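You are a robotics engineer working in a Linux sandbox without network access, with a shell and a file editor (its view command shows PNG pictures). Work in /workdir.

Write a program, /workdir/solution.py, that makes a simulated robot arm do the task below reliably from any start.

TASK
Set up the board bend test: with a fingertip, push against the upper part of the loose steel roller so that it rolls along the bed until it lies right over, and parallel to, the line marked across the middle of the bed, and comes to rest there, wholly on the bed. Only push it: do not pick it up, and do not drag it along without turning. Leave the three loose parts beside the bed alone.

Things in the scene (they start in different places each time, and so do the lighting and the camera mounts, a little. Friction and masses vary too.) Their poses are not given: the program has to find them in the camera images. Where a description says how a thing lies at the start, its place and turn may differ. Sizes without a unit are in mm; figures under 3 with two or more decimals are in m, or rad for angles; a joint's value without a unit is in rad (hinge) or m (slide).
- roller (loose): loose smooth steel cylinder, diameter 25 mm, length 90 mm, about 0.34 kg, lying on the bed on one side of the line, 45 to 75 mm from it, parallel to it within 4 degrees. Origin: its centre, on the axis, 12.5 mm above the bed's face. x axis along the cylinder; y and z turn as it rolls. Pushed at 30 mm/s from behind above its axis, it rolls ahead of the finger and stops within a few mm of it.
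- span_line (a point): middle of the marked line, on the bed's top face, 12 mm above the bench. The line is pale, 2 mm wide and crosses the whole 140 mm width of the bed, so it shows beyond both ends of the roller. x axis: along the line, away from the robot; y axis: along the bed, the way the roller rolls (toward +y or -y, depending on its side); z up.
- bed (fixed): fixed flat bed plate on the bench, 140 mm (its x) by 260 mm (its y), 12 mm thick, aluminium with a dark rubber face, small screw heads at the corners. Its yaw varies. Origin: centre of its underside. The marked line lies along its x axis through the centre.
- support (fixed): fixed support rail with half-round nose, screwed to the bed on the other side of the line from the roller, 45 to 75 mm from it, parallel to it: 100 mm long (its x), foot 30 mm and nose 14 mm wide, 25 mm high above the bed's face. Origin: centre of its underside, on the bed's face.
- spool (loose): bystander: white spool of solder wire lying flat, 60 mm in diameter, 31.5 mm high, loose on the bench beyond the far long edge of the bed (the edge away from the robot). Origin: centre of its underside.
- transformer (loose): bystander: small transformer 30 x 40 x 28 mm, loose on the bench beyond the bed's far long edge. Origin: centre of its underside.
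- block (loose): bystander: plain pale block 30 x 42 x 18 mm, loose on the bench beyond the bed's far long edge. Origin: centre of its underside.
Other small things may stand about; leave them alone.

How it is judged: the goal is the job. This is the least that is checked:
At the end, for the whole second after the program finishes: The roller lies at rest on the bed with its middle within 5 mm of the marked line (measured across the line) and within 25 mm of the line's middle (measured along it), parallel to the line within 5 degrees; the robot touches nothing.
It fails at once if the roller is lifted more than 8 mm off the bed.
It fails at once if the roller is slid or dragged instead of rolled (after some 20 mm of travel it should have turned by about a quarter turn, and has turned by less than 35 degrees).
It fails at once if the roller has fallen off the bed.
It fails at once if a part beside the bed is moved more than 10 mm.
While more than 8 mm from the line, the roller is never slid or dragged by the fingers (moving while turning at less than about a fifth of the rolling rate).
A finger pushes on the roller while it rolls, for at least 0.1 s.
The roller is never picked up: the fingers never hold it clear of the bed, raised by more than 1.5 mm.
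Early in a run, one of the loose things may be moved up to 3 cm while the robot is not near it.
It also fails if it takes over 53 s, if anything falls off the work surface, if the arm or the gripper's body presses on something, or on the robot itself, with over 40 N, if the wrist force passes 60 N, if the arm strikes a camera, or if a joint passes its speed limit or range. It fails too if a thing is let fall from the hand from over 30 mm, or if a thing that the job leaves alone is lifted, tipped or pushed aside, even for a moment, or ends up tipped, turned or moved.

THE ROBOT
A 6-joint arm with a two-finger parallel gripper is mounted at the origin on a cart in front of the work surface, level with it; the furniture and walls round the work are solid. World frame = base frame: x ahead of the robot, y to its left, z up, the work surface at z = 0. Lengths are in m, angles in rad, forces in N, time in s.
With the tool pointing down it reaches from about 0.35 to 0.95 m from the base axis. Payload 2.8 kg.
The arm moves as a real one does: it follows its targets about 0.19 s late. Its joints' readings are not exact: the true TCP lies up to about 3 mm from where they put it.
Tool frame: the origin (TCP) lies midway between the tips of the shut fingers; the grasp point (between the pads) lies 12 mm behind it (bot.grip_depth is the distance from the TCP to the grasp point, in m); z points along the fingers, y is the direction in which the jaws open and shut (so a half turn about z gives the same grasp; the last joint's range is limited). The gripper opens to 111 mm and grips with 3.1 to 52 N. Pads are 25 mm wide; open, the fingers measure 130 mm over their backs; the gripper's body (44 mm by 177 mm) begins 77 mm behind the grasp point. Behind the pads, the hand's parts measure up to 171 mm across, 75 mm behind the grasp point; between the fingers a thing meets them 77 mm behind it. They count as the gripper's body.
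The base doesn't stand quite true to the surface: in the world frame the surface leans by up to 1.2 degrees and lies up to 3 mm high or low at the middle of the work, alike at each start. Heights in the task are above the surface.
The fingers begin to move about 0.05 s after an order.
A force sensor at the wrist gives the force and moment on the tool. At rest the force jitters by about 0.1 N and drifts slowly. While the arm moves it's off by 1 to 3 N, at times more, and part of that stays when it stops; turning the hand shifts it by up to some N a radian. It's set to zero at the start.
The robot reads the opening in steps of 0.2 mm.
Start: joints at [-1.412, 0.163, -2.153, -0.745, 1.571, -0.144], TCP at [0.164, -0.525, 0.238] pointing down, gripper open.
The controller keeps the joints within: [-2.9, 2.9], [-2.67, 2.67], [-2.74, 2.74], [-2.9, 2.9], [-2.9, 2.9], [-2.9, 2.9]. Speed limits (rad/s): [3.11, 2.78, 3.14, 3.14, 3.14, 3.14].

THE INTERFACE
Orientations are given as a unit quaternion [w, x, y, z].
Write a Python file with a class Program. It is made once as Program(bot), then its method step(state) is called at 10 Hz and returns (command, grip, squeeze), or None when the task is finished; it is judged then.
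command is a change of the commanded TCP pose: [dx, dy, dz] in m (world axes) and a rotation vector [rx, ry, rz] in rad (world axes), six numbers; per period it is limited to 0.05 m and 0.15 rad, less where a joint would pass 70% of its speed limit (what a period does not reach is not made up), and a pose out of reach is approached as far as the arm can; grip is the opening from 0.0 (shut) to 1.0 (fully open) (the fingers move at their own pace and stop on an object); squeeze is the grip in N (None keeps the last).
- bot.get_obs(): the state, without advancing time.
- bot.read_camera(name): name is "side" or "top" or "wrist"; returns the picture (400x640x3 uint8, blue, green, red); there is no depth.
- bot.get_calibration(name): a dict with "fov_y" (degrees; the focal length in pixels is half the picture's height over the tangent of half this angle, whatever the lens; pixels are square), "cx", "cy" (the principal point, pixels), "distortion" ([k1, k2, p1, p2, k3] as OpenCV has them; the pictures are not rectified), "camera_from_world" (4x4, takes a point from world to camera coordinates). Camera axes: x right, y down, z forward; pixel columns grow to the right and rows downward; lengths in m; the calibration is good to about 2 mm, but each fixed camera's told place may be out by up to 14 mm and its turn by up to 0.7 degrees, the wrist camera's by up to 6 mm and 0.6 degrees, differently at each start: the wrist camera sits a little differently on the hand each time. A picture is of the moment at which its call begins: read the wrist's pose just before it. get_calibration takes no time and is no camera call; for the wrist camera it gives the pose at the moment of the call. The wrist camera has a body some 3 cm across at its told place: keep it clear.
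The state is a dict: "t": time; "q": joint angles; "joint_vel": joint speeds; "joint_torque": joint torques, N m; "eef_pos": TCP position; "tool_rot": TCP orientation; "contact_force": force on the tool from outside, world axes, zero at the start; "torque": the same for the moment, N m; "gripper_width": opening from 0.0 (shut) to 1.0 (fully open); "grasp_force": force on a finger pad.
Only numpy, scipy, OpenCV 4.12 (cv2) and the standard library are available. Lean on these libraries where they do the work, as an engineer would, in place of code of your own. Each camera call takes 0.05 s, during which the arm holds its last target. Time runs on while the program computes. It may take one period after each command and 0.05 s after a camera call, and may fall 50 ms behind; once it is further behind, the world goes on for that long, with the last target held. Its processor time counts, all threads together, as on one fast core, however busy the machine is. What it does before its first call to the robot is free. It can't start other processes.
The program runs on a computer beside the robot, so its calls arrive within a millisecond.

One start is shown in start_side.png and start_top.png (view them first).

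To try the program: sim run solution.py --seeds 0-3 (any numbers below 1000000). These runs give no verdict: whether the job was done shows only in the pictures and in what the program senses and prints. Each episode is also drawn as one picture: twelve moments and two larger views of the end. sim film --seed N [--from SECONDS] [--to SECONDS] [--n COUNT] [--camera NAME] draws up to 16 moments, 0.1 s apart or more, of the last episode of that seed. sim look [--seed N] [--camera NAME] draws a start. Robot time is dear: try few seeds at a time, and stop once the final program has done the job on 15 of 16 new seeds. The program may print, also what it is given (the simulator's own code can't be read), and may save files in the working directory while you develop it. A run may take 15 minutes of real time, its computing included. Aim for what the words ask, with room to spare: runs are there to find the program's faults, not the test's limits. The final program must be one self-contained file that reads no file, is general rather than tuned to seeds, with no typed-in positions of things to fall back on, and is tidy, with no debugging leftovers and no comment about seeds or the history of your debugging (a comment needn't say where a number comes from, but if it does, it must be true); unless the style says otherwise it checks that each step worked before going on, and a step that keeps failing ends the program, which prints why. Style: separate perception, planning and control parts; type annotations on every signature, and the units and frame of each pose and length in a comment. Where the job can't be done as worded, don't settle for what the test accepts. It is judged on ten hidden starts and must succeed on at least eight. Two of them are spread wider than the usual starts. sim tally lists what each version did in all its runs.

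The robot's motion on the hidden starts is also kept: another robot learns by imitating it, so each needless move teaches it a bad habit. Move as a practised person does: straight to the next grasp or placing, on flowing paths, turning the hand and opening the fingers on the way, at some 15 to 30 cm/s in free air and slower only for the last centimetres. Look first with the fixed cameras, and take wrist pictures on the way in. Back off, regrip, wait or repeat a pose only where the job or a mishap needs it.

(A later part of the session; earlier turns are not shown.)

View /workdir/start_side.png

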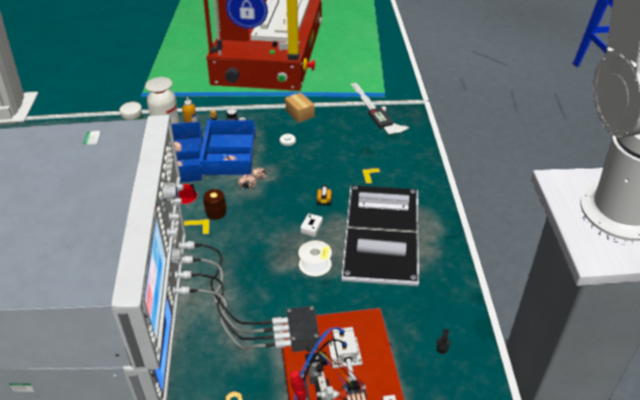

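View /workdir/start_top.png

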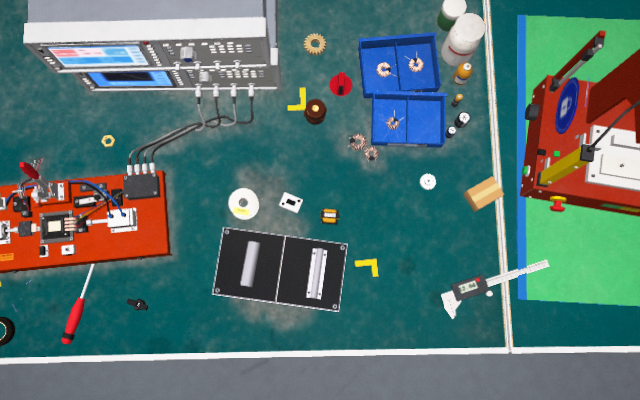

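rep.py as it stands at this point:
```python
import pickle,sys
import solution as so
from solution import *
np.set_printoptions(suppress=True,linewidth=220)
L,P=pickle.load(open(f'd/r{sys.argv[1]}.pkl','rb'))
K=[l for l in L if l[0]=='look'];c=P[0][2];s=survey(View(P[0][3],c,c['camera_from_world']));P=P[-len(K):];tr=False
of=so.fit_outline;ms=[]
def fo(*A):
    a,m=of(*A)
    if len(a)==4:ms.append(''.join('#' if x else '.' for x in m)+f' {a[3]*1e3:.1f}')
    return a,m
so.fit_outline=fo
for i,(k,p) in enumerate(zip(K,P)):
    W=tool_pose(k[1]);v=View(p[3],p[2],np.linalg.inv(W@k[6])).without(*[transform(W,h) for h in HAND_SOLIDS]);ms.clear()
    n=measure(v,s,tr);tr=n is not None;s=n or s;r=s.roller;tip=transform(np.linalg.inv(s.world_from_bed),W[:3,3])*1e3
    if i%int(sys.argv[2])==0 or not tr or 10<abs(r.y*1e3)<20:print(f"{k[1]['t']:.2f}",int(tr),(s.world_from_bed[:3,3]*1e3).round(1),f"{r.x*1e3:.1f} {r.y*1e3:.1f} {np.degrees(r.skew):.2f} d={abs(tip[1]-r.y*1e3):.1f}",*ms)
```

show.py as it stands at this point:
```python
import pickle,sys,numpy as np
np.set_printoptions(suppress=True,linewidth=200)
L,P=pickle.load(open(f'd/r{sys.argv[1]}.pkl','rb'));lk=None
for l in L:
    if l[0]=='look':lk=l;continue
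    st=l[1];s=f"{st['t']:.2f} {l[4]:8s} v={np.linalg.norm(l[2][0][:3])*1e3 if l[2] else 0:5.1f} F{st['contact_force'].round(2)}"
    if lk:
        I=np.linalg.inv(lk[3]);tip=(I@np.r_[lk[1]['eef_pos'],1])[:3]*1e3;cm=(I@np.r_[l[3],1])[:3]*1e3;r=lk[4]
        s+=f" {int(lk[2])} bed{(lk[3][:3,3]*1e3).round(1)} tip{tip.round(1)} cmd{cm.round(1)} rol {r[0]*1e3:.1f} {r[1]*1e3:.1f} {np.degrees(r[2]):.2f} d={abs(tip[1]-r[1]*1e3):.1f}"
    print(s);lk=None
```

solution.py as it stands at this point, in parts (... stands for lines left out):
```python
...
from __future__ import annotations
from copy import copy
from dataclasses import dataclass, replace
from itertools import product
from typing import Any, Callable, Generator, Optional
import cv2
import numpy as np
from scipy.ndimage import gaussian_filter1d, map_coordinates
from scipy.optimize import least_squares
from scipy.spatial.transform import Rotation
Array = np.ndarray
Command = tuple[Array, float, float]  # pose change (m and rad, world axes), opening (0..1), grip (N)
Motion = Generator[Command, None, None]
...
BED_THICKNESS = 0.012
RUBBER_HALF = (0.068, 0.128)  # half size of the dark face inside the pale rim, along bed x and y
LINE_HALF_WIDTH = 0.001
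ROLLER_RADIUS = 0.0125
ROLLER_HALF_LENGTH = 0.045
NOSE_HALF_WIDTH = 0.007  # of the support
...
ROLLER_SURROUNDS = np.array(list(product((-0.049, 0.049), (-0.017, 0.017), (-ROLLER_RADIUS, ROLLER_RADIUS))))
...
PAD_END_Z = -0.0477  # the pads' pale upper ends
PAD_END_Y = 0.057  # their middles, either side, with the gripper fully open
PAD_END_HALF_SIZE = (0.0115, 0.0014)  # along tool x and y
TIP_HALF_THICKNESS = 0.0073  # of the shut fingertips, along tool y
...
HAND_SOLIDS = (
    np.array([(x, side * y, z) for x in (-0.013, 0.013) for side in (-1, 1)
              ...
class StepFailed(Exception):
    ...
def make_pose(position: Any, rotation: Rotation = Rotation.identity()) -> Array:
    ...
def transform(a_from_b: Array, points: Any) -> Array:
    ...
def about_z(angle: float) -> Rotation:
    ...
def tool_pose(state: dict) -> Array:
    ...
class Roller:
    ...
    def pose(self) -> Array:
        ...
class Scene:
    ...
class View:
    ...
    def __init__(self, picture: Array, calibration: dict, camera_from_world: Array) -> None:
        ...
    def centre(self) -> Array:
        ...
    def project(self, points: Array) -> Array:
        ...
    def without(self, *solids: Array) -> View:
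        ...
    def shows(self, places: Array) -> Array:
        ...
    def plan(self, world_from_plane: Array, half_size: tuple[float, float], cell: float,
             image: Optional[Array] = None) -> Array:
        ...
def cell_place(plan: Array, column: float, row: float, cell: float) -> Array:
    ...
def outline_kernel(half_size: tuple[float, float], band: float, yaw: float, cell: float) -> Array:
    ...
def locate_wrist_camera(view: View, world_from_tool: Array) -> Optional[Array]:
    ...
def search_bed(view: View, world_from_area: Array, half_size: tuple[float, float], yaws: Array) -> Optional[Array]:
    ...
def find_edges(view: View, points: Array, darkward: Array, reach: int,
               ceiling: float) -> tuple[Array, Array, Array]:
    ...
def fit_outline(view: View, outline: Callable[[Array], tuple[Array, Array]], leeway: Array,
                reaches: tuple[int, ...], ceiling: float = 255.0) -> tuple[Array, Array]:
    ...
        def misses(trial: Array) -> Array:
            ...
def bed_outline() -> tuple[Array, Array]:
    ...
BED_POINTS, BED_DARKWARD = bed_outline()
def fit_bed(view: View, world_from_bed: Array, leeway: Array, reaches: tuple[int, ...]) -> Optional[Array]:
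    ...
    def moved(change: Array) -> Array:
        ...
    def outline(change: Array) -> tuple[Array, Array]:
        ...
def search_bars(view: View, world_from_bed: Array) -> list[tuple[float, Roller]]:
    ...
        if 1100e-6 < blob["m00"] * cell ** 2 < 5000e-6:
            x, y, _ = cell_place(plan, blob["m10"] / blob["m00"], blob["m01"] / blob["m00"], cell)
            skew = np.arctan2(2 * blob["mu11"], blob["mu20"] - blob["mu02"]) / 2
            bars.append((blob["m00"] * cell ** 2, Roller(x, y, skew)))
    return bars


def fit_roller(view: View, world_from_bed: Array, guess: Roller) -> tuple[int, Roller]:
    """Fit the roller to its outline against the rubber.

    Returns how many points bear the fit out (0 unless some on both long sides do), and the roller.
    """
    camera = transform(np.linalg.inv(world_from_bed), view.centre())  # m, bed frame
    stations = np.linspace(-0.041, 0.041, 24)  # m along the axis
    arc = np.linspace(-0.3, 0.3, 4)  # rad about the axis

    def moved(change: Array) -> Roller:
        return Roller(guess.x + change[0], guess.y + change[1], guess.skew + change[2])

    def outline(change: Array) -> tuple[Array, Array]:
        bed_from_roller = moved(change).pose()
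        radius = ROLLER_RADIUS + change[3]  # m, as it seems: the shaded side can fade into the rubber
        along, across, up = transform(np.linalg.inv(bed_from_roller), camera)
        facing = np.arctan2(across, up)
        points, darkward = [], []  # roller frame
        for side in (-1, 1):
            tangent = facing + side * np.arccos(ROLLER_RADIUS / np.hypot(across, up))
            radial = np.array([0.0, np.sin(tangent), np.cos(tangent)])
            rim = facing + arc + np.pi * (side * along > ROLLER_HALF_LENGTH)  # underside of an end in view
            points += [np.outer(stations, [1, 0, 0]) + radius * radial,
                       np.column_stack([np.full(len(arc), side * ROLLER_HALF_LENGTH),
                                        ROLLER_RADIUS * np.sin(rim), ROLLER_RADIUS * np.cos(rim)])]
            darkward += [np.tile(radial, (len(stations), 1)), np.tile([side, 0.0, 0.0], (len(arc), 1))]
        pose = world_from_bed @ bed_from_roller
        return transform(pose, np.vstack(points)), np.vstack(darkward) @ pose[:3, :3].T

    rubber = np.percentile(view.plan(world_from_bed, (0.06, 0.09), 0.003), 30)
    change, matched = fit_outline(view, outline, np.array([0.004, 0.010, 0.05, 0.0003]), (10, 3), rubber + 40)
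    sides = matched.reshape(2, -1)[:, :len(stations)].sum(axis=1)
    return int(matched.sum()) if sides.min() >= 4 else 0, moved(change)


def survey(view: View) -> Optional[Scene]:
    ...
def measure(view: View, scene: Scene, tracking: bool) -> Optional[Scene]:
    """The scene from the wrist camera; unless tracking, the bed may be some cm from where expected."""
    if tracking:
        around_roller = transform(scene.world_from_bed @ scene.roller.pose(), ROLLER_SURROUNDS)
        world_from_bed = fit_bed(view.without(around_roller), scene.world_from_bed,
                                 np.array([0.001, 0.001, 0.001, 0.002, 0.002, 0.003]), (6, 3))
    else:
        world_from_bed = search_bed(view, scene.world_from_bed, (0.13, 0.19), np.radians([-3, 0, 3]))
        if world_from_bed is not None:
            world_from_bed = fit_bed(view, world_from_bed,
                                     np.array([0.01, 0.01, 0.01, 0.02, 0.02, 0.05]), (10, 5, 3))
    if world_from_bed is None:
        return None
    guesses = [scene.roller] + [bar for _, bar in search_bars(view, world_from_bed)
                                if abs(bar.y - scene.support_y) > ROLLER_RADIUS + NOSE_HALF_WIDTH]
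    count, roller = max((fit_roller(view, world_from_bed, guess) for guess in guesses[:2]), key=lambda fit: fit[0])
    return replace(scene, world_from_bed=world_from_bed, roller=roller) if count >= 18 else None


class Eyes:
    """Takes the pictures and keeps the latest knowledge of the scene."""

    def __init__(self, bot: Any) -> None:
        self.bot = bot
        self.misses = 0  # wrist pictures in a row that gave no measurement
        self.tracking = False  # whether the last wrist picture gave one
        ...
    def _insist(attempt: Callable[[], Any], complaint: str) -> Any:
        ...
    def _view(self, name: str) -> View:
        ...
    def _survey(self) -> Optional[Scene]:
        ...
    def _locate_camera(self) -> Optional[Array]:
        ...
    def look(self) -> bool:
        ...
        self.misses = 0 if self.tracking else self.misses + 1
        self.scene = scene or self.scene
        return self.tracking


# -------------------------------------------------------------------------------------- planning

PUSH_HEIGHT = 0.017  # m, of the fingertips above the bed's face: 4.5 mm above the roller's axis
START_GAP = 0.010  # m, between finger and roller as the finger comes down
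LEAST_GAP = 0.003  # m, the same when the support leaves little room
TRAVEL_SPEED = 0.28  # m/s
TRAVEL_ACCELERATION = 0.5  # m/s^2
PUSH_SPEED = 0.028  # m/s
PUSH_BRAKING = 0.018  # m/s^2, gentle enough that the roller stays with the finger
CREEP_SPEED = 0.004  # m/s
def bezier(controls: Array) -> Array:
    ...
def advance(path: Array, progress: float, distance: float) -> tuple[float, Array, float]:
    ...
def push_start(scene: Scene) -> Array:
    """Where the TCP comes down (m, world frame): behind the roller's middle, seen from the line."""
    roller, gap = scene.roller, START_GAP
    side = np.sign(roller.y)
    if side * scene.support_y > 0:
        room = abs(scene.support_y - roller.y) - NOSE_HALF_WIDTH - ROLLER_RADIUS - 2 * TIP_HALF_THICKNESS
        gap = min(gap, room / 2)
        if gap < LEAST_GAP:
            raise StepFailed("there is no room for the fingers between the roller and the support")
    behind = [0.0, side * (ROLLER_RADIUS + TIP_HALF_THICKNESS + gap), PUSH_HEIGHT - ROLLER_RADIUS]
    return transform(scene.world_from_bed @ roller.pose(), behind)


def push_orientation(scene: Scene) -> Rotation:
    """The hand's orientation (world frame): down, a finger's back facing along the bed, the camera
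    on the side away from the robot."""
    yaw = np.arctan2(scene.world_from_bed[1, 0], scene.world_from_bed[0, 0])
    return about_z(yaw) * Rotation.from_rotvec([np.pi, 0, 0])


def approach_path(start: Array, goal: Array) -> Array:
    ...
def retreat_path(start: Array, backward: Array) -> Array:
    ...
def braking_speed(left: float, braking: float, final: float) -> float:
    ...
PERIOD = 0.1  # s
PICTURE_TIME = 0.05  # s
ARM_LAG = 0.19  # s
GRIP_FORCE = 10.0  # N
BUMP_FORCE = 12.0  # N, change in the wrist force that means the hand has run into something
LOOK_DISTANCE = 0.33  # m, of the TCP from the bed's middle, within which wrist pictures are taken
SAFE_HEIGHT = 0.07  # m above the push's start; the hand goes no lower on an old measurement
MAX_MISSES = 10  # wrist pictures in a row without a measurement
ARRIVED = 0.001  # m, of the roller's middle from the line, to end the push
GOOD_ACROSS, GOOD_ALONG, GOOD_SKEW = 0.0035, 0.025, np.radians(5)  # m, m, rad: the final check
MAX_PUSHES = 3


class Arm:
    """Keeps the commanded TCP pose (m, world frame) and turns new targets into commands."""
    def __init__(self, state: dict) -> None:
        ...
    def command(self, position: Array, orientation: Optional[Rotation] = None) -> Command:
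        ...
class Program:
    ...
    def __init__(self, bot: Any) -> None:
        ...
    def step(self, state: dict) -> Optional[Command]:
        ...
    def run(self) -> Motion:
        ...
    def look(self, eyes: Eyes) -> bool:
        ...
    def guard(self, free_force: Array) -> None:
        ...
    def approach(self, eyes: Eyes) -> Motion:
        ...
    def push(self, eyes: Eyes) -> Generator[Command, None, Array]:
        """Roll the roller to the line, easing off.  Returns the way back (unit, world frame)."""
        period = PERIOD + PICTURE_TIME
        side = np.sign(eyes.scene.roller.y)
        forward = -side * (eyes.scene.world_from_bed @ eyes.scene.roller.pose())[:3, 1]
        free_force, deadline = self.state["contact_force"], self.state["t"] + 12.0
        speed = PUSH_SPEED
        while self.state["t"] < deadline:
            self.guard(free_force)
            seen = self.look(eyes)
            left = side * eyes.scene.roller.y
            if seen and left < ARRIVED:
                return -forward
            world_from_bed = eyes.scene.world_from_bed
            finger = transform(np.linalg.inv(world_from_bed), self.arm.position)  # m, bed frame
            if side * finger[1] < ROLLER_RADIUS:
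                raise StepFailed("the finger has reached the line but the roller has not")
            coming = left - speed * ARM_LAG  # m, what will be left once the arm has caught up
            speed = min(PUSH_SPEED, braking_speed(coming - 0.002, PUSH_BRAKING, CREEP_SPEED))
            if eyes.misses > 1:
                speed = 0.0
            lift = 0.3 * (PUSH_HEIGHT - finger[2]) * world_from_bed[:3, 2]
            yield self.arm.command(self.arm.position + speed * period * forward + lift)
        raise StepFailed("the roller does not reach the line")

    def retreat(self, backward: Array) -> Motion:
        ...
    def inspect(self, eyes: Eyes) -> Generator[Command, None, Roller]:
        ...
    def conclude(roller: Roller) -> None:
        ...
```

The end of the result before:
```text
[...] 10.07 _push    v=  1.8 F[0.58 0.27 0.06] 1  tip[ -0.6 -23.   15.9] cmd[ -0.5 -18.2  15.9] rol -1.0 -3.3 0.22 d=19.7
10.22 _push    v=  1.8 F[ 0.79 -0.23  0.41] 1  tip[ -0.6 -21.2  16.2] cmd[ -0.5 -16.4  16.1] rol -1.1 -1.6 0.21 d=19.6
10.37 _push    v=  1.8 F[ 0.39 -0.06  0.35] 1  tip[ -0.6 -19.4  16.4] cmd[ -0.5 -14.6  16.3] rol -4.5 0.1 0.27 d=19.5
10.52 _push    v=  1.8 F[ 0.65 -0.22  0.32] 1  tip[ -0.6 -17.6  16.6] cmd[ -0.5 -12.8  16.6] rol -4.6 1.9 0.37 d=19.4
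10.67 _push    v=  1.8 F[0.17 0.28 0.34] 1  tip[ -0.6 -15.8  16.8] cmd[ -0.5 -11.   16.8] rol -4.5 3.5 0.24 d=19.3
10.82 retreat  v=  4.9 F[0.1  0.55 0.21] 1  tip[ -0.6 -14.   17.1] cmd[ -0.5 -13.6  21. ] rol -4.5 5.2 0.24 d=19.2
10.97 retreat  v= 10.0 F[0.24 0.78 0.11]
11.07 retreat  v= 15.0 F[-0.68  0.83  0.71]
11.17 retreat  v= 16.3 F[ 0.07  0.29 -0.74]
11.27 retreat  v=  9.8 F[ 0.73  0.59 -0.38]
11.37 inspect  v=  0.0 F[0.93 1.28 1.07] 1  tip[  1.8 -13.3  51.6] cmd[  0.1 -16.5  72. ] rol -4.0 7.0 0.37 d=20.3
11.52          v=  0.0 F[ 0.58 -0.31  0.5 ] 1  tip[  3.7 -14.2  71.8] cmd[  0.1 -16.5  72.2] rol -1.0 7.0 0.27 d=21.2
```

```bash
cd /workdir; python3 - <<'E'
s=open('solution.py').read()
s=s.replace('''    """Fit the roller to its outline against the rubber.

    Returns how many points bear the fit out (0 unless some on both long sides do), and the roller.
    """''','''    """Fit the roller to its outline against the rubber.

    Returns the share of the outline in view that bears the fit out (0 unless some of both long
    sides does), and the roller.
    """''').replace("guess: Roller) -> tuple[int, Roller]","guess: Roller) -> tuple[float, Roller]")
s=s.replace('''    return int(matched.sum()) if sides.min() >= 4 else 0, moved(change)
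''','''    if sides.min() < 4 or sides.sum() < 18:
        return 0.0, guess
    return matched.sum() / max(view.shows(view.project(outline(change)[0])).sum(), matched.sum()), moved(change)
''')
a=s.index("    guesses = [scene.roller]");b=s.index("class Eyes")
s=s[:a]+'''    fits = [fit_roller(view, world_from_bed, scene.roller)]
    if fits[0][0] < 0.75:  # the roller may have been moved
        fits += [fit_roller(view, world_from_bed, bar) for _, bar in search_bars(view, world_from_bed)
                 if abs(bar.y - scene.support_y) > ROLLER_RADIUS + NOSE_HALF_WIDTH]
    share, roller = max(fits, key=lambda fit: fit[0])
    return replace(scene, world_from_bed=world_from_bed, roller=roller) if share > 0.55 else None


'''+s[b:]
a=s.index("        speed = PUSH_SPEED\n");b=s.index("            lift = 0.3")
s=s[:a]+'''        speed, left = PUSH_SPEED, side * eyes.scene.roller.y
        while self.state["t"] < deadline:
            self.guard(free_force)
            left = side * eyes.scene.roller.y if self.look(eyes) else left - speed * period
            coming = left - speed * ARM_LAG  # m, what will be left once the arm has caught up
            if coming < ARRIVED:
                return -forward
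            world_from_bed = eyes.scene.world_from_bed
            finger = transform(np.linalg.inv(world_from_bed), self.arm.position)  # m, bed frame
            if side * finger[1] < ROLLER_RADIUS:
                raise StepFailed("the finger has reached the line but the roller has not")
            speed = min(PUSH_SPEED, braking_speed(coming - speed * period - ARRIVED, PUSH_BRAKING, CREEP_SPEED))
'''+s[b:]
s=s.replace("PUSH_HEIGHT = 0.017  # m, of the fingertips above the bed's face: 4.5 mm above the roller's axis","PUSH_HEIGHT = 0.016  # m, of the fingertips above the bed's face")
s=s.replace("ARRIVED = 0.001 ","ARRIVED = 0.0005 ")
open('solution.py','w').write(s)
E
for k in 1 2 3; do python3 rep.py $k 7 | cut -c1-60 | tr '\n' '|'; echo; done
cat solution.py dbg_tail.py > dev.py; sim run dev.py --seeds 0-0; python3 show.py 4 | tail -n +25| sed 's/bed\[[^]]*\]//'
cat solution.py dbg_tail.py | sed 's/behind = \[0.0,/behind = [-0.03,/' > dev.py; sim run dev.py --seeds 0-0; python3 show.py 5 | tail -n +28| sed 's/bed\[[^]]*\]//'
```

```text
1.69 0 [475.  -5.  12.] -5.1 73.5 -1.80 d=351.7 ############|2.74 1 [475.2  -9.    4.9] -7.2 75.4 -1.91 d=86.9 ##########|3.79 1 [474.7  -8.5   6.5] -7.8 74.8 -1.87 d=28.4 ...#######|4.84 1 [474.7  -8.4   6.5] -7.8 74.8 -1.85 d=29.3 ....######|5.89 1 [474.7  -8.4   6.4] -11.2 68.4 -1.93 d=20.0 ....#####|6.94 1 [474.8  -8.4   6.3] -11.6 55.7 -1.93 d=20.0 ....#####|7.99 1 [474.9  -8.4   6.1] -11.8 43.4 -1.89 d=19.8 ....#####|9.04 1 [474.9  -8.4   6.1] -12.3 31.0 -1.84 d=19.6 ....#####|10.09 1 [475.   -8.4   6. ] -0.1 16.1 0.01 d=21.9 ....######|10.24 1 [475.   -8.4   6. ] -0.4 15.1 -0.02 d=21.2 #########|10.39 1 [475.   -8.4   6. ] -0.6 14.3 -0.10 d=20.1 #########|10.54 1 [475.   -8.3   6. ] -0.6 13.2 -1.86 d=19.4 #########|10.69 1 [475.   -8.4   6. ] -0.7 11.4 -1.91 d=19.4 #########|11.14 1 [475.1  -8.4   6.1] -1.1 6.4 -1.94 d=19.0 .#########|12.19 1 [475.1  -8.4   5.9] -1.9 -4.3 -1.84 d=17.3 ..#######|
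1.37 1 [ 488.3 -100.4   -1.5] 7.1 63.6 -1.40 d=361.6 #######|2.42 1 [ 489.3 -103.4    0.2] 7.5 63.7 -0.03 d=93.0 ########|3.52 1 [ 488.5 -106.3    7. ] 6.6 63.8 0.05 d=29.1 #########|4.58 1 [ 488.5 -106.3    7.3] 6.5 63.8 0.04 d=29.4 ..#######|5.62 1 [ 488.4 -106.4    7. ] 6.5 57.8 0.04 d=19.8 ..#######|6.67 1 [ 488.5 -106.4    6.8] 6.5 45.3 0.06 d=19.7 .########|7.72 1 [ 488.4 -106.4    6.6] 6.6 32.8 0.05 d=19.6 .########|8.78 1 [ 488.5 -106.4    6.5] 6.6 20.5 -0.01 d=19.4 ########|8.93 1 [ 488.4 -106.4    6.4] 6.6 18.8 -0.09 d=19.4 ########|9.07 1 [ 488.5 -106.5    6.5] 6.6 15.8 0.02 d=20.6 #########|9.22 1 [ 488.4 -106.5    6.5] 6.6 14.9 -0.08 d=19.6 ########|9.38 1 [ 488.4 -106.5    6.4] 6.7 13.4 0.01 d=19.3 #########|9.53 1 [ 488.4 -106.5    6.4] 6.6 11.6 0.03 d=19.4 #########|9.82 1 [ 488.4 -106.5    6.3] 6.6 8.1 0.01 d=19.3 ##########|11.28 1 [ 488.2 -106.8    7. ] 3.3 -4.1 -0.11 d=18.9 #######|
1.97 1 [533.9  49.3   5.8] 1.5 -61.0 0.29 d=157.2 ##########|3.02 1 [535.2  49.3   6.1] -0.1 -62.3 0.23 d=38.8 ##########|4.07 1 [535.6  49.5   6.5] -0.7 -62.2 0.14 d=30.5 ......####|5.12 1 [535.6  49.5   6.5] -0.7 -62.1 0.18 d=20.2 ..........|6.17 1 [535.6  49.5   6.4] -0.8 -49.4 0.18 d=20.2 ..........|7.22 1 [535.6  49.4   6.4] -0.9 -37.0 0.23 d=20.1 ..........|8.27 1 [535.6  49.4   6.3] -1.0 -24.4 0.25 d=20.0 ..........|8.72 1 [535.6  49.4   6.4] -0.9 -19.1 0.17 d=20.0 ..........|8.87 1 [535.6  49.4   6.4] -1.0 -15.5 -0.04 d=21.7 .........|9.02 1 [535.7  49.4   6.4] -1.0 -14.5 -0.00 d=21.0 .........|9.17 1 [535.7  49.4   6.4] -1.0 -13.9 0.18 d=19.9 ..........|9.32 1 [535.7  49.4   6.4] -1.0 -12.1 0.22 d=19.9 ..........|9.47 1 [535.7  49.3   6.4] -0.9 -10.3 0.25 d=19.9 ..........|10.37 1 [535.7  49.3   6.6] -4.5 0.1 0.27 d=19.5 ...........|
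seed 0: ran (6.15 s)
  peaks (forces smoothed over 0.04 s; joint_speed as a share of its limit): {'wrist_N': 12.91, 'joint_speed': 0.19}
  printed:
    Stopped: the hand ran into something.
    log 4
seed 0 drawn, picture: /workdir/pics/film_19_0.png
1 run
2.85 approach v=  8.6 F[-0.07 -0.96  0.43] 1  tip[ -8.9 -85.5  56.6] cmd[ -2.1 -77.5  25.1] rol -0.2 -47.6 -3.42 d=38.0
3.00 approach v=  4.9 F[-1.28 -1.42  0.14] 1  tip[ -6.7 -79.7  41.3] cmd[ -2.1 -77.2  20. ] rol -0.2 -47.6 -3.51 d=32.1
3.15 approach v=  4.0 F[-0.18 -0.11 -0.7 ] 1  tip[ -3.9 -77.9  30.2] cmd[ -2.2 -77.3  15.9] rol -0.4 -47.6 -3.52 d=30.3
3.30 push     v=  4.2 F[-0.47 -0.28 -0.3 ] 1  tip[ -2.9 -77.6  23. ] cmd[ -2.  -73.   15.9] rol -0.7 -47.6 -3.46 d=30.1
3.45 push     v=  4.2 F[-0.97 -0.22  0.33] 1  tip[ -2.3 -77.5  18.6] cmd[ -1.8 -68.8  15.9] rol -0.8 -47.6 -3.50 d=29.9
3.60 push     v=  4.2 F[-1.15  0.06 -0.87] 1  tip[ -2.1 -74.6  16.8] cmd[ -1.6 -64.6  16. ] rol -0.7 -47.6 -3.51 d=27.0
3.75 push     v=  4.2 F[-0.57 -0.05 -0.59] 1  tip[ -1.1 -70.4  17.4] cmd[ -1.3 -60.4  16. ] rol -0.8 -47.6 -3.50 d=22.8
3.90 push     v=  4.2 F[-0.5  -0.76 -0.73] 1  tip[ -0.4 -66.2  17.9] cmd[ -1.1 -56.2  16. ] rol -0.8 -47.6 -3.48 d=18.6
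4.05 push     v=  4.2 F[-0.6  -0.3   0.69] 1  tip[  0.4 -62.   18.2] cmd[ -0.8 -52.   16. ] rol -0.6 -45.5 -3.51 d=16.5
4.20 push     v=  4.2 F[-0.32 -1.16  2.07] 1  tip[  0.  -57.9  17.6] cmd[ -0.5 -47.8  16.1] rol -0.4 -43.6 -3.49 d=14.3
4.35 retreat  v=  5.0 F[-5.29 -5.28 10.03]
4.45 retreat  v= 10.0 F[ 0.13 -0.34  0.91]
4.55 retreat  v= 15.0 F[0.06 0.01 0.44]
4.65 retreat  v= 15.9 F[-0.06 -0.02 -1.56]
4.75 retreat  v=  9.1 F[-1.12 -1.55  0.48]
4.85          v=  0.0 F[-0.18 -1.27 -0.69]
seed 0: ran (6.2 s)
  peaks (forces smoothed over 0.04 s; joint_speed as a share of its limit): {'wrist_N': 15.15, 'joint_speed': 0.2}
  printed:
    Stopped: the hand ran into something.
    log 5
seed 0 drawn, picture: /workdir/pics/film_20_0.png
1 run
3.35 push     v=  4.2 F[-0.78 -0.72  0.19] 1  tip[-32.2 -75.8  20.7] cmd[-31.5 -71.3  15.9] rol 0.0 -47.7 -3.45 d=28.1
3.50 push     v=  4.2 F[-0.62 -0.   -0.27] 1  tip[-31.8 -75.7  17.7] cmd[-31.3 -67.1  15.9] rol 0.0 -47.7 -3.43 d=28.1
3.65 push     v=  4.2 F[-1.   -0.24 -0.58] 1  tip[-31.4 -72.9  16.9] cmd[-31.1 -62.9  15.9] rol 0.0 -47.7 -3.47 d=25.2
3.80 push     v=  4.2 F[-0.36 -0.48  0.12] 1  tip[-30.4 -68.7  17.5] cmd[-30.8 -58.7  16. ] rol 0.1 -47.7 -3.46 d=21.0
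3.95 push     v=  4.2 F[-0.79  0.1  -0.39] 1  tip[-29.6 -64.4  18. ] cmd[-30.5 -54.5  16. ] rol 0.0 -47.7 -3.45 d=16.7
4.10 push     v=  4.2 F[-0.5  -0.94  0.7 ] 1  tip[-29.5 -60.3  17.8] cmd[-30.3 -50.3  16. ] rol 0.1 -45.9 -3.44 d=14.4
4.25 push     v=  4.2 F[-0.44 -1.65  2.59] 1  tip[-29.6 -56.2  17.4] cmd[-30.1 -46.1  16. ] rol 0.2 -43.9 -3.45 d=12.3
4.40 retreat  v=  5.0 F[-6.49 -5.21 12.24]
4.50 retreat  v= 10.0 F[-0.61 -2.36  4.07]
4.60 retreat  v= 15.0 F[-0.08 -0.22  0.46]
4.70 retreat  v= 15.9 F[-1.06 -0.88 -0.73]
4.80 retreat  v=  9.1 F[-1.06 -0.68 -1.28]
4.90          v=  0.0 F[ 0.31 -0.97  0.5 ]
```

```bash
cd /workdir; (cat solution.py dbg_tail.py; sed 's/0.008/0.011/;s/.00025/.0004/' sweep_tail.py) > dev.py; sim run dev.py --seeds 0-0; python3 show.py 6 | tail -n +32| sed 's/bed\[[^]]*\]//'
python3 - <<'E'
s=open('solution.py').read()
s=s.replace("about_z(yaw) * Rotation.from_rotvec([np.pi, 0, 0])","about_z(yaw) * Rotation.from_rotvec([np.pi + np.sign(scene.roller.y) * LEAN, 0, 0])")
s=s.replace("PUSH_HEIGHT = 0.016 ","LEAN = np.radians(10)\nPUSH_HEIGHT = 0.010 ")
open('dev.py','w').write(s+open('dbg_tail.py').read())
E
sim run dev.py --seeds 0-0; python3 show.py 7 | tail -n +25| sed 's/bed\[[^]]*\]//'
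```

```text
seed 0: ran (10.65 s, 0.05 s of it while the program computed)
  peaks (forces smoothed over 0.04 s; joint_speed as a share of its limit): {'wrist_N': 24.14, 'joint_speed': 0.19}
  printed:
    Not done: the roller lies -7.9 mm across the line and +1.9 mm along it, at -3.5 degrees to it.
    log 6
seed 0 drawn, picture: /workdir/pics/film_21_0.png
1 run
3.95 _push    v=  1.8 F[-0.62  0.03 -0.25] 1  tip[ -2.  -77.5  12.1] cmd[ -2.5 -75.4  10.9] rol -0.7 -47.6 -3.46 d=30.0
4.10 _push    v=  1.8 F[-0.6  -0.35 -0.1 ] 1  tip[ -2.  -77.5  12. ] cmd[ -2.4 -73.6  11. ] rol -0.7 -47.6 -3.46 d=29.9
4.25 _push    v=  1.8 F[-0.37 -0.31  0.13] 1  tip[ -2.3 -76.3  11.4] cmd[ -2.5 -71.8  11. ] rol -0.8 -47.6 -3.48 d=28.7
4.40 _push    v=  1.8 F[-1.11  0.03 -0.2 ] 1  tip[ -2.1 -74.5  11.6] cmd[ -2.5 -70.   11. ] rol -0.7 -47.6 -3.53 d=26.9
4.55 _push    v=  1.8 F[-0.21  0.26 -0.21] 1  tip[ -1.8 -72.7  11.9] cmd[ -2.5 -68.2  11. ] rol -0.7 -47.6 -3.57 d=25.1
4.70 _push    v=  1.8 F[-0.9  -0.35  0.05] 1  tip[ -1.6 -70.9  12.1] cmd[ -2.4 -66.4  11. ] rol -0.8 -47.6 -3.47 d=23.3
4.85 _push    v=  1.8 F[-0.54 -0.64 -0.39] 1  tip[ -1.4 -69.1  12.4] cmd[ -2.5 -64.6  11. ] rol -0.7 -47.6 -3.53 d=21.5
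5.00 _push    v=  1.8 F[-0.54 -0.76  0.07] 1  tip[ -1.4 -67.3  12.4] cmd[ -2.5 -62.8  11. ] rol -0.7 -47.2 -3.47 d=20.1
5.15 _push    v=  1.8 F[-1.52 -0.84 -0.32] 1  tip[ -1.8 -65.5  12.1] cmd[ -2.4 -61.   11.1] rol -0.5 -45.5 -3.50 d=20.1
5.30 _push    v=  1.8 F[-0.4  -0.67 -0.07] 1  tip[ -2.1 -63.7  11.9] cmd[ -2.5 -59.2  11.5] rol -0.5 -43.5 -3.51 d=20.2
5.45 _push    v=  1.8 F[-0.87 -0.7   0.47] 1  tip[ -2.1 -61.9  11.9] cmd[ -2.5 -57.4  11.9] rol -0.3 -41.9 -3.53 d=20.0
5.60 _push    v=  1.8 F[-0.92 -0.77  0.29] 1  tip[ -2.3 -60.3  11.8] cmd[ -2.5 -55.6  12.3] rol -0.3 -40.2 -3.48 d=20.1
5.75 _push    v=  1.8 F[-0.44 -0.92  0.29] 1  tip[ -2.6 -58.5  11.6] cmd[ -2.4 -53.8  12.8] rol -0.2 -38.2 -3.53 d=20.2
5.90 _push    v=  1.8 F[-0.55 -1.01  0.54] 1  tip[ -3.  -56.7  11.4] cmd[ -2.5 -51.9  13.1] rol -0.1 -36.4 -3.49 d=20.2
6.05 _push    v=  1.8 F[-0.7  -0.5   0.31] 1  tip[ -3.3 -54.9  11.2] cmd[ -2.5 -50.2  13.6] rol 0.0 -34.7 -3.54 d=20.2
6.20 _push    v=  1.8 F[-0.63 -0.41  0.18] 1  tip[ -3.6 -53.1  11.1] cmd[ -2.5 -48.3  14. ] rol 0.2 -32.9 -3.53 d=20.2
6.35 _push    v=  1.8 F[-0.75 -0.18  0.32] 1  tip[ -2.9 -51.2  12.8] cmd[ -2.5 -46.5  14.4] rol 0.3 -31.0 -3.49 d=20.3
6.50 _push    v=  1.8 F[-1.12 -0.21 -0.11] 1  tip[ -2.4 -49.4  14.3] cmd[ -2.4 -44.7  14.9] rol 0.3 -29.5 -3.56 d=19.8
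6.65 _push    v=  1.8 F[-0.56 -0.49  0.  ] 1  tip[ -2.3 -47.6  14.8] cmd[ -2.5 -42.9  15.3] rol 0.4 -28.5 -3.54 d=19.1
6.80 _push    v=  1.8 F[-1.14 -0.55  0.45] 1  tip[ -2.3 -45.8  15.3] cmd[ -2.5 -41.1  15.7] rol 0.5 -27.4 -3.50 d=18.4
6.95 _push    v=  1.8 F[-1.12 -0.48  1.1 ] 1  tip[ -2.2 -44.   15.8] cmd[ -2.5 -39.3  16.1] rol -3.0 -26.1 -3.45 d=17.9
7.10 _push    v=  1.8 F[-0.9  -0.4   1.23] 1  tip[ -2.2 -42.2  16.3] cmd[ -2.5 -37.5  16.6] rol -3.0 -25.1 -3.44 d=17.1
7.25 _push    v=  1.8 F[-0.91 -0.55  0.65] 1  tip[ -2.1 -40.4  16.7] cmd[ -2.4 -35.7  16.9] rol -2.8 -24.1 -3.42 d=16.2
7.40 _push    v=  1.8 F[-0.69 -0.83  1.65] 1  tip[ -2.1 -38.6  17.1] cmd[ -2.4 -33.9  17.4] rol -2.7 -23.2 -3.44 d=15.3
7.55 _push    v=  1.8 F[-0.17 -0.59  1.24] 1  tip[ -2.1 -36.7  17.4] cmd[ -2.4 -32.   17.7] rol -2.6 -22.2 -3.45 d=14.5
7.70 _push    v=  1.8 F[-0.56 -0.7   1.3 ] 1  tip[ -2.1 -34.9  17.8] cmd[ -2.4 -30.3  18.1] rol -2.5 -21.2 -3.45 d=13.8
7.85 _push    v=  1.8 F[-0.86 -1.5   3.02] 1  tip[ -2.  -33.2  18.3] cmd[ -2.4 -28.5  18.5] rol -2.5 -20.0 -3.48 d=13.2
8.00 _push    v=  1.8 F[-0.96 -0.28  0.14] 1  tip[ -2.5 -31.3  18.4] cmd[ -2.4 -26.7  18.9] rol 1.3 -15.4 -4.20 d=15.9
8.15 _push    v=  1.8 F[-0.97 -0.28  0.17] 1  tip[ -2.4 -29.4  18.7] cmd[ -2.4 -24.8  19.3] rol 1.4 -13.4 -0.95 d=16.0
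8.30 _push    v=  1.8 F[-0.41 -0.46  0.21] 1  tip[ -2.3 -27.7  19.3] cmd[ -2.4 -23.   19.7] rol 1.4 -12.3 -2.39 d=15.4
8.45 _push    v=  1.8 F[-1.12 -0.28  0.56] 1  tip[ -2.2 -25.9  19.7] cmd[ -2.4 -21.3  20.1] rol 1.5 -11.4 -2.94 d=14.5
8.60 retreat  v=  4.9 F[-12.41  -4.66  19.09] 1  tip[ -1.2 -24.7  21.4] cmd[ -2.3 -23.8  24.3] rol 1.6 -9.5 -3.43 d=15.2
8.75 retreat  v= 10.0 F[-10.37  -3.5   18.81]
8.85 retreat  v= 15.0 F[-0.82 -0.27 -0.25]
8.95 retreat  v= 16.2 F[-2.43 -0.99 -1.42]
9.05 retreat  v=  9.7 F[-1.73 -1.19 -0.07]
9.15 inspect  v=  0.0 F[ 0.37 -0.08  0.43] 1  tip[  1.8 -22.3  56.1] cmd[ -1.7 -25.9  75.4] rol 1.9 -7.9 -3.47 d=14.4
9.30          v=  0.0 F[-0.43 -0.52  0.12] 1  tip[  3.3 -22.   76.1] cmd[ -1.8 -26.   75.5] rol 1.9 -7.9 -3.49 d=14.1
seed 0: ran (8.42 s, 0.07 s of it while the program computed)
  peaks (forces smoothed over 0.04 s; joint_speed as a share of its limit): {'wrist_N': 1.41, 'joint_speed': 0.2}
  printed:
    Done: the roller lies +0.1 mm across the line and +2.3 mm along it, at -3.6 degrees to it.
    log 7
seed 0 drawn, picture: /workdir/pics/film_22_0.png
1 run
2.92 approach v=  8.8 F[ 0.9   0.18 -0.63] 1  tip[ -9.  -86.2  51.4] cmd[ -2.1 -77.5  19.4] rol -0.2 -47.5 -3.48 d=38.7
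3.07 approach v=  5.1 F[-0.45  0.76 -0.08] 1  tip[ -6.5 -80.1  36.2] cmd[ -2.1 -77.2  14.3] rol -0.4 -47.4 -3.45 d=32.7
3.22 approach v=  4.1 F[-0.75 -0.95  0.42] 1  tip[ -3.8 -78.1  24.8] cmd[ -2.3 -77.1  10.1] rol -0.7 -47.4 -3.48 d=30.7
3.37 approach v=  0.1 F[-0.84 -0.9  -0.18] 1  tip[ -2.9 -77.6  17.3] cmd[ -2.4 -77.1  10. ] rol -0.7 -47.5 -3.49 d=30.2
3.52 push     v=  4.2 F[-0.46  0.42 -0.52] 1  tip[ -2.4 -77.4  12.9] cmd[ -2.2 -72.9  10. ] rol -0.8 -47.4 -3.50 d=30.0
3.67 push     v=  4.2 F[-0.72 -0.3  -0.46] 1  tip[ -2.5 -77.5  10.9] cmd[ -2.  -68.7  10. ] rol -0.7 -47.4 -3.49 d=30.0
3.82 push     v=  4.2 F[ 0.16 -0.19 -0.2 ] 1  tip[ -1.3 -74.6  11.5] cmd[ -1.7 -64.5  10. ] rol -0.7 -47.5 -3.49 d=27.1
3.97 push     v=  4.2 F[-0.92 -0.17 -0.49] 1  tip[ -0.  -70.3  12.5] cmd[ -1.5 -60.3  10. ] rol -0.7 -47.5 -3.50 d=22.8
4.12 push     v=  4.2 F[-0.49 -1.44  0.69] 1  tip[ -0.5 -66.3  11.6] cmd[ -1.2 -56.1  10. ] rol -0.6 -45.5 -3.46 d=20.8
4.27 push     v=  4.2 F[-0.28 -0.95  0.34] 1  tip[ -0.9 -62.2  11. ] cmd[ -1.  -51.9  10. ] rol -0.3 -40.6 -3.44 d=21.6
4.42 push     v=  4.2 F[-1.4  -0.33  0.18] 1  tip[ -1.  -58.1  10.6] cmd[ -0.8 -47.7  10. ] rol -0.1 -36.6 -3.54 d=21.4
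4.57 push     v=  4.2 F[-0.36 -0.47 -0.01] 1  tip[ -0.9 -53.9  10.4] cmd[ -0.6 -43.5  10. ] rol 0.2 -32.4 -3.49 d=21.5
4.72 push     v=  3.9 F[-0.97 -0.79  0.46] 1  tip[ -0.8 -49.9  10.3] cmd[ -0.3 -39.6  10.1] rol 0.4 -28.3 -3.46 d=21.6
4.87 push     v=  3.5 F[-0.65 -1.18  0.55] 1  tip[ -0.6 -45.6  10.2] cmd[ -0.  -36.2  10.1] rol 0.7 -24.1 -3.49 d=21.5
5.02 push     v=  3.1 F[-0.58 -0.89 -0.05] 1  tip[ -0.5 -41.5  10. ] cmd[  0.1 -33.   10. ] rol 1.0 -19.8 -3.49 d=21.7
5.17 push     v=  2.7 F[-1.37 -1.77 -0.24] 1  tip[ -0.2 -37.8  10.1] cmd[  0.3 -30.3  10.1] rol 1.2 -16.2 -3.41 d=21.6
5.32 push     v=  2.3 F[-0.54 -0.68 -0.39] 1  tip[ -0.1 -34.5  10. ] cmd[  0.4 -28.   10. ] rol -2.4 -12.7 -0.15 d=21.9
5.47 push     v=  2.0 F[-1.03 -0.69  0.37] 1  tip[  0.1 -31.7  10.1] cmd[  0.5 -26.1  10. ] rol -2.0 -10.0 -2.65 d=21.7
5.62 push     v=  1.6 F[-1.11 -0.31  0.56] 1  tip[  0.3 -29.3  10.2] cmd[  0.6 -24.5  10.1] rol -1.9 -7.5 -3.48 d=21.7
5.77 push     v=  1.2 F[-0.44 -0.9   0.28] 1  tip[  0.4 -27.2  10.3] cmd[  0.7 -23.3  10.1] rol -1.8 -5.5 -3.50 d=21.7
5.92 push     v=  0.9 F[-0.38 -0.72  0.54] 1  tip[  0.6 -25.5  10.3] cmd[  0.7 -22.3  10.1] rol -1.8 -3.8 -3.44 d=21.7
6.07 push     v=  0.7 F[-0.73 -0.27  0.62] 1  tip[  0.7 -24.2  10.4] cmd[  0.8 -21.8  10.1] rol -1.8 -2.6 -3.44 d=21.6
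6.22 push     v=  0.6 F[-0.85 -1.2   0.54] 1  tip[  0.8 -23.   10.5] cmd[  0.8 -21.1  10.1] rol -1.7 -1.5 -3.48 d=21.5
6.37 retreat  v=  4.9 F[-0.81 -0.68  0.2 ] 1  tip[  0.8 -22.3  10.5] cmd[  0.7 -23.7  14.3] rol -1.7 -0.6 -3.54 d=21.7
6.52 retreat  v= 10.0 F[-0.96 -0.8   0.11]
6.62 retreat  v= 15.0 F[-0.74  0.22 -0.7 ]
6.72 retreat  v= 16.2 F[ 0.22 -0.76  0.04]
6.82 retreat  v=  9.7 F[-0.19 -0.64 -0.98]
6.92 inspect  v=  0.0 F[-2.23  0.13  1.  ] 1  tip[  3.7 -21.2  45.6] cmd[  1.4 -25.9  65.1] rol 2.4 0.2 -3.57 d=21.4
7.07          v=  0.0 F[-0.83 -0.03  1.27] 1  tip[  5.4 -21.4  65.4] cmd[  1.4 -26.   65.3] rol 2.3 0.1 -3.56 d=21.5
```

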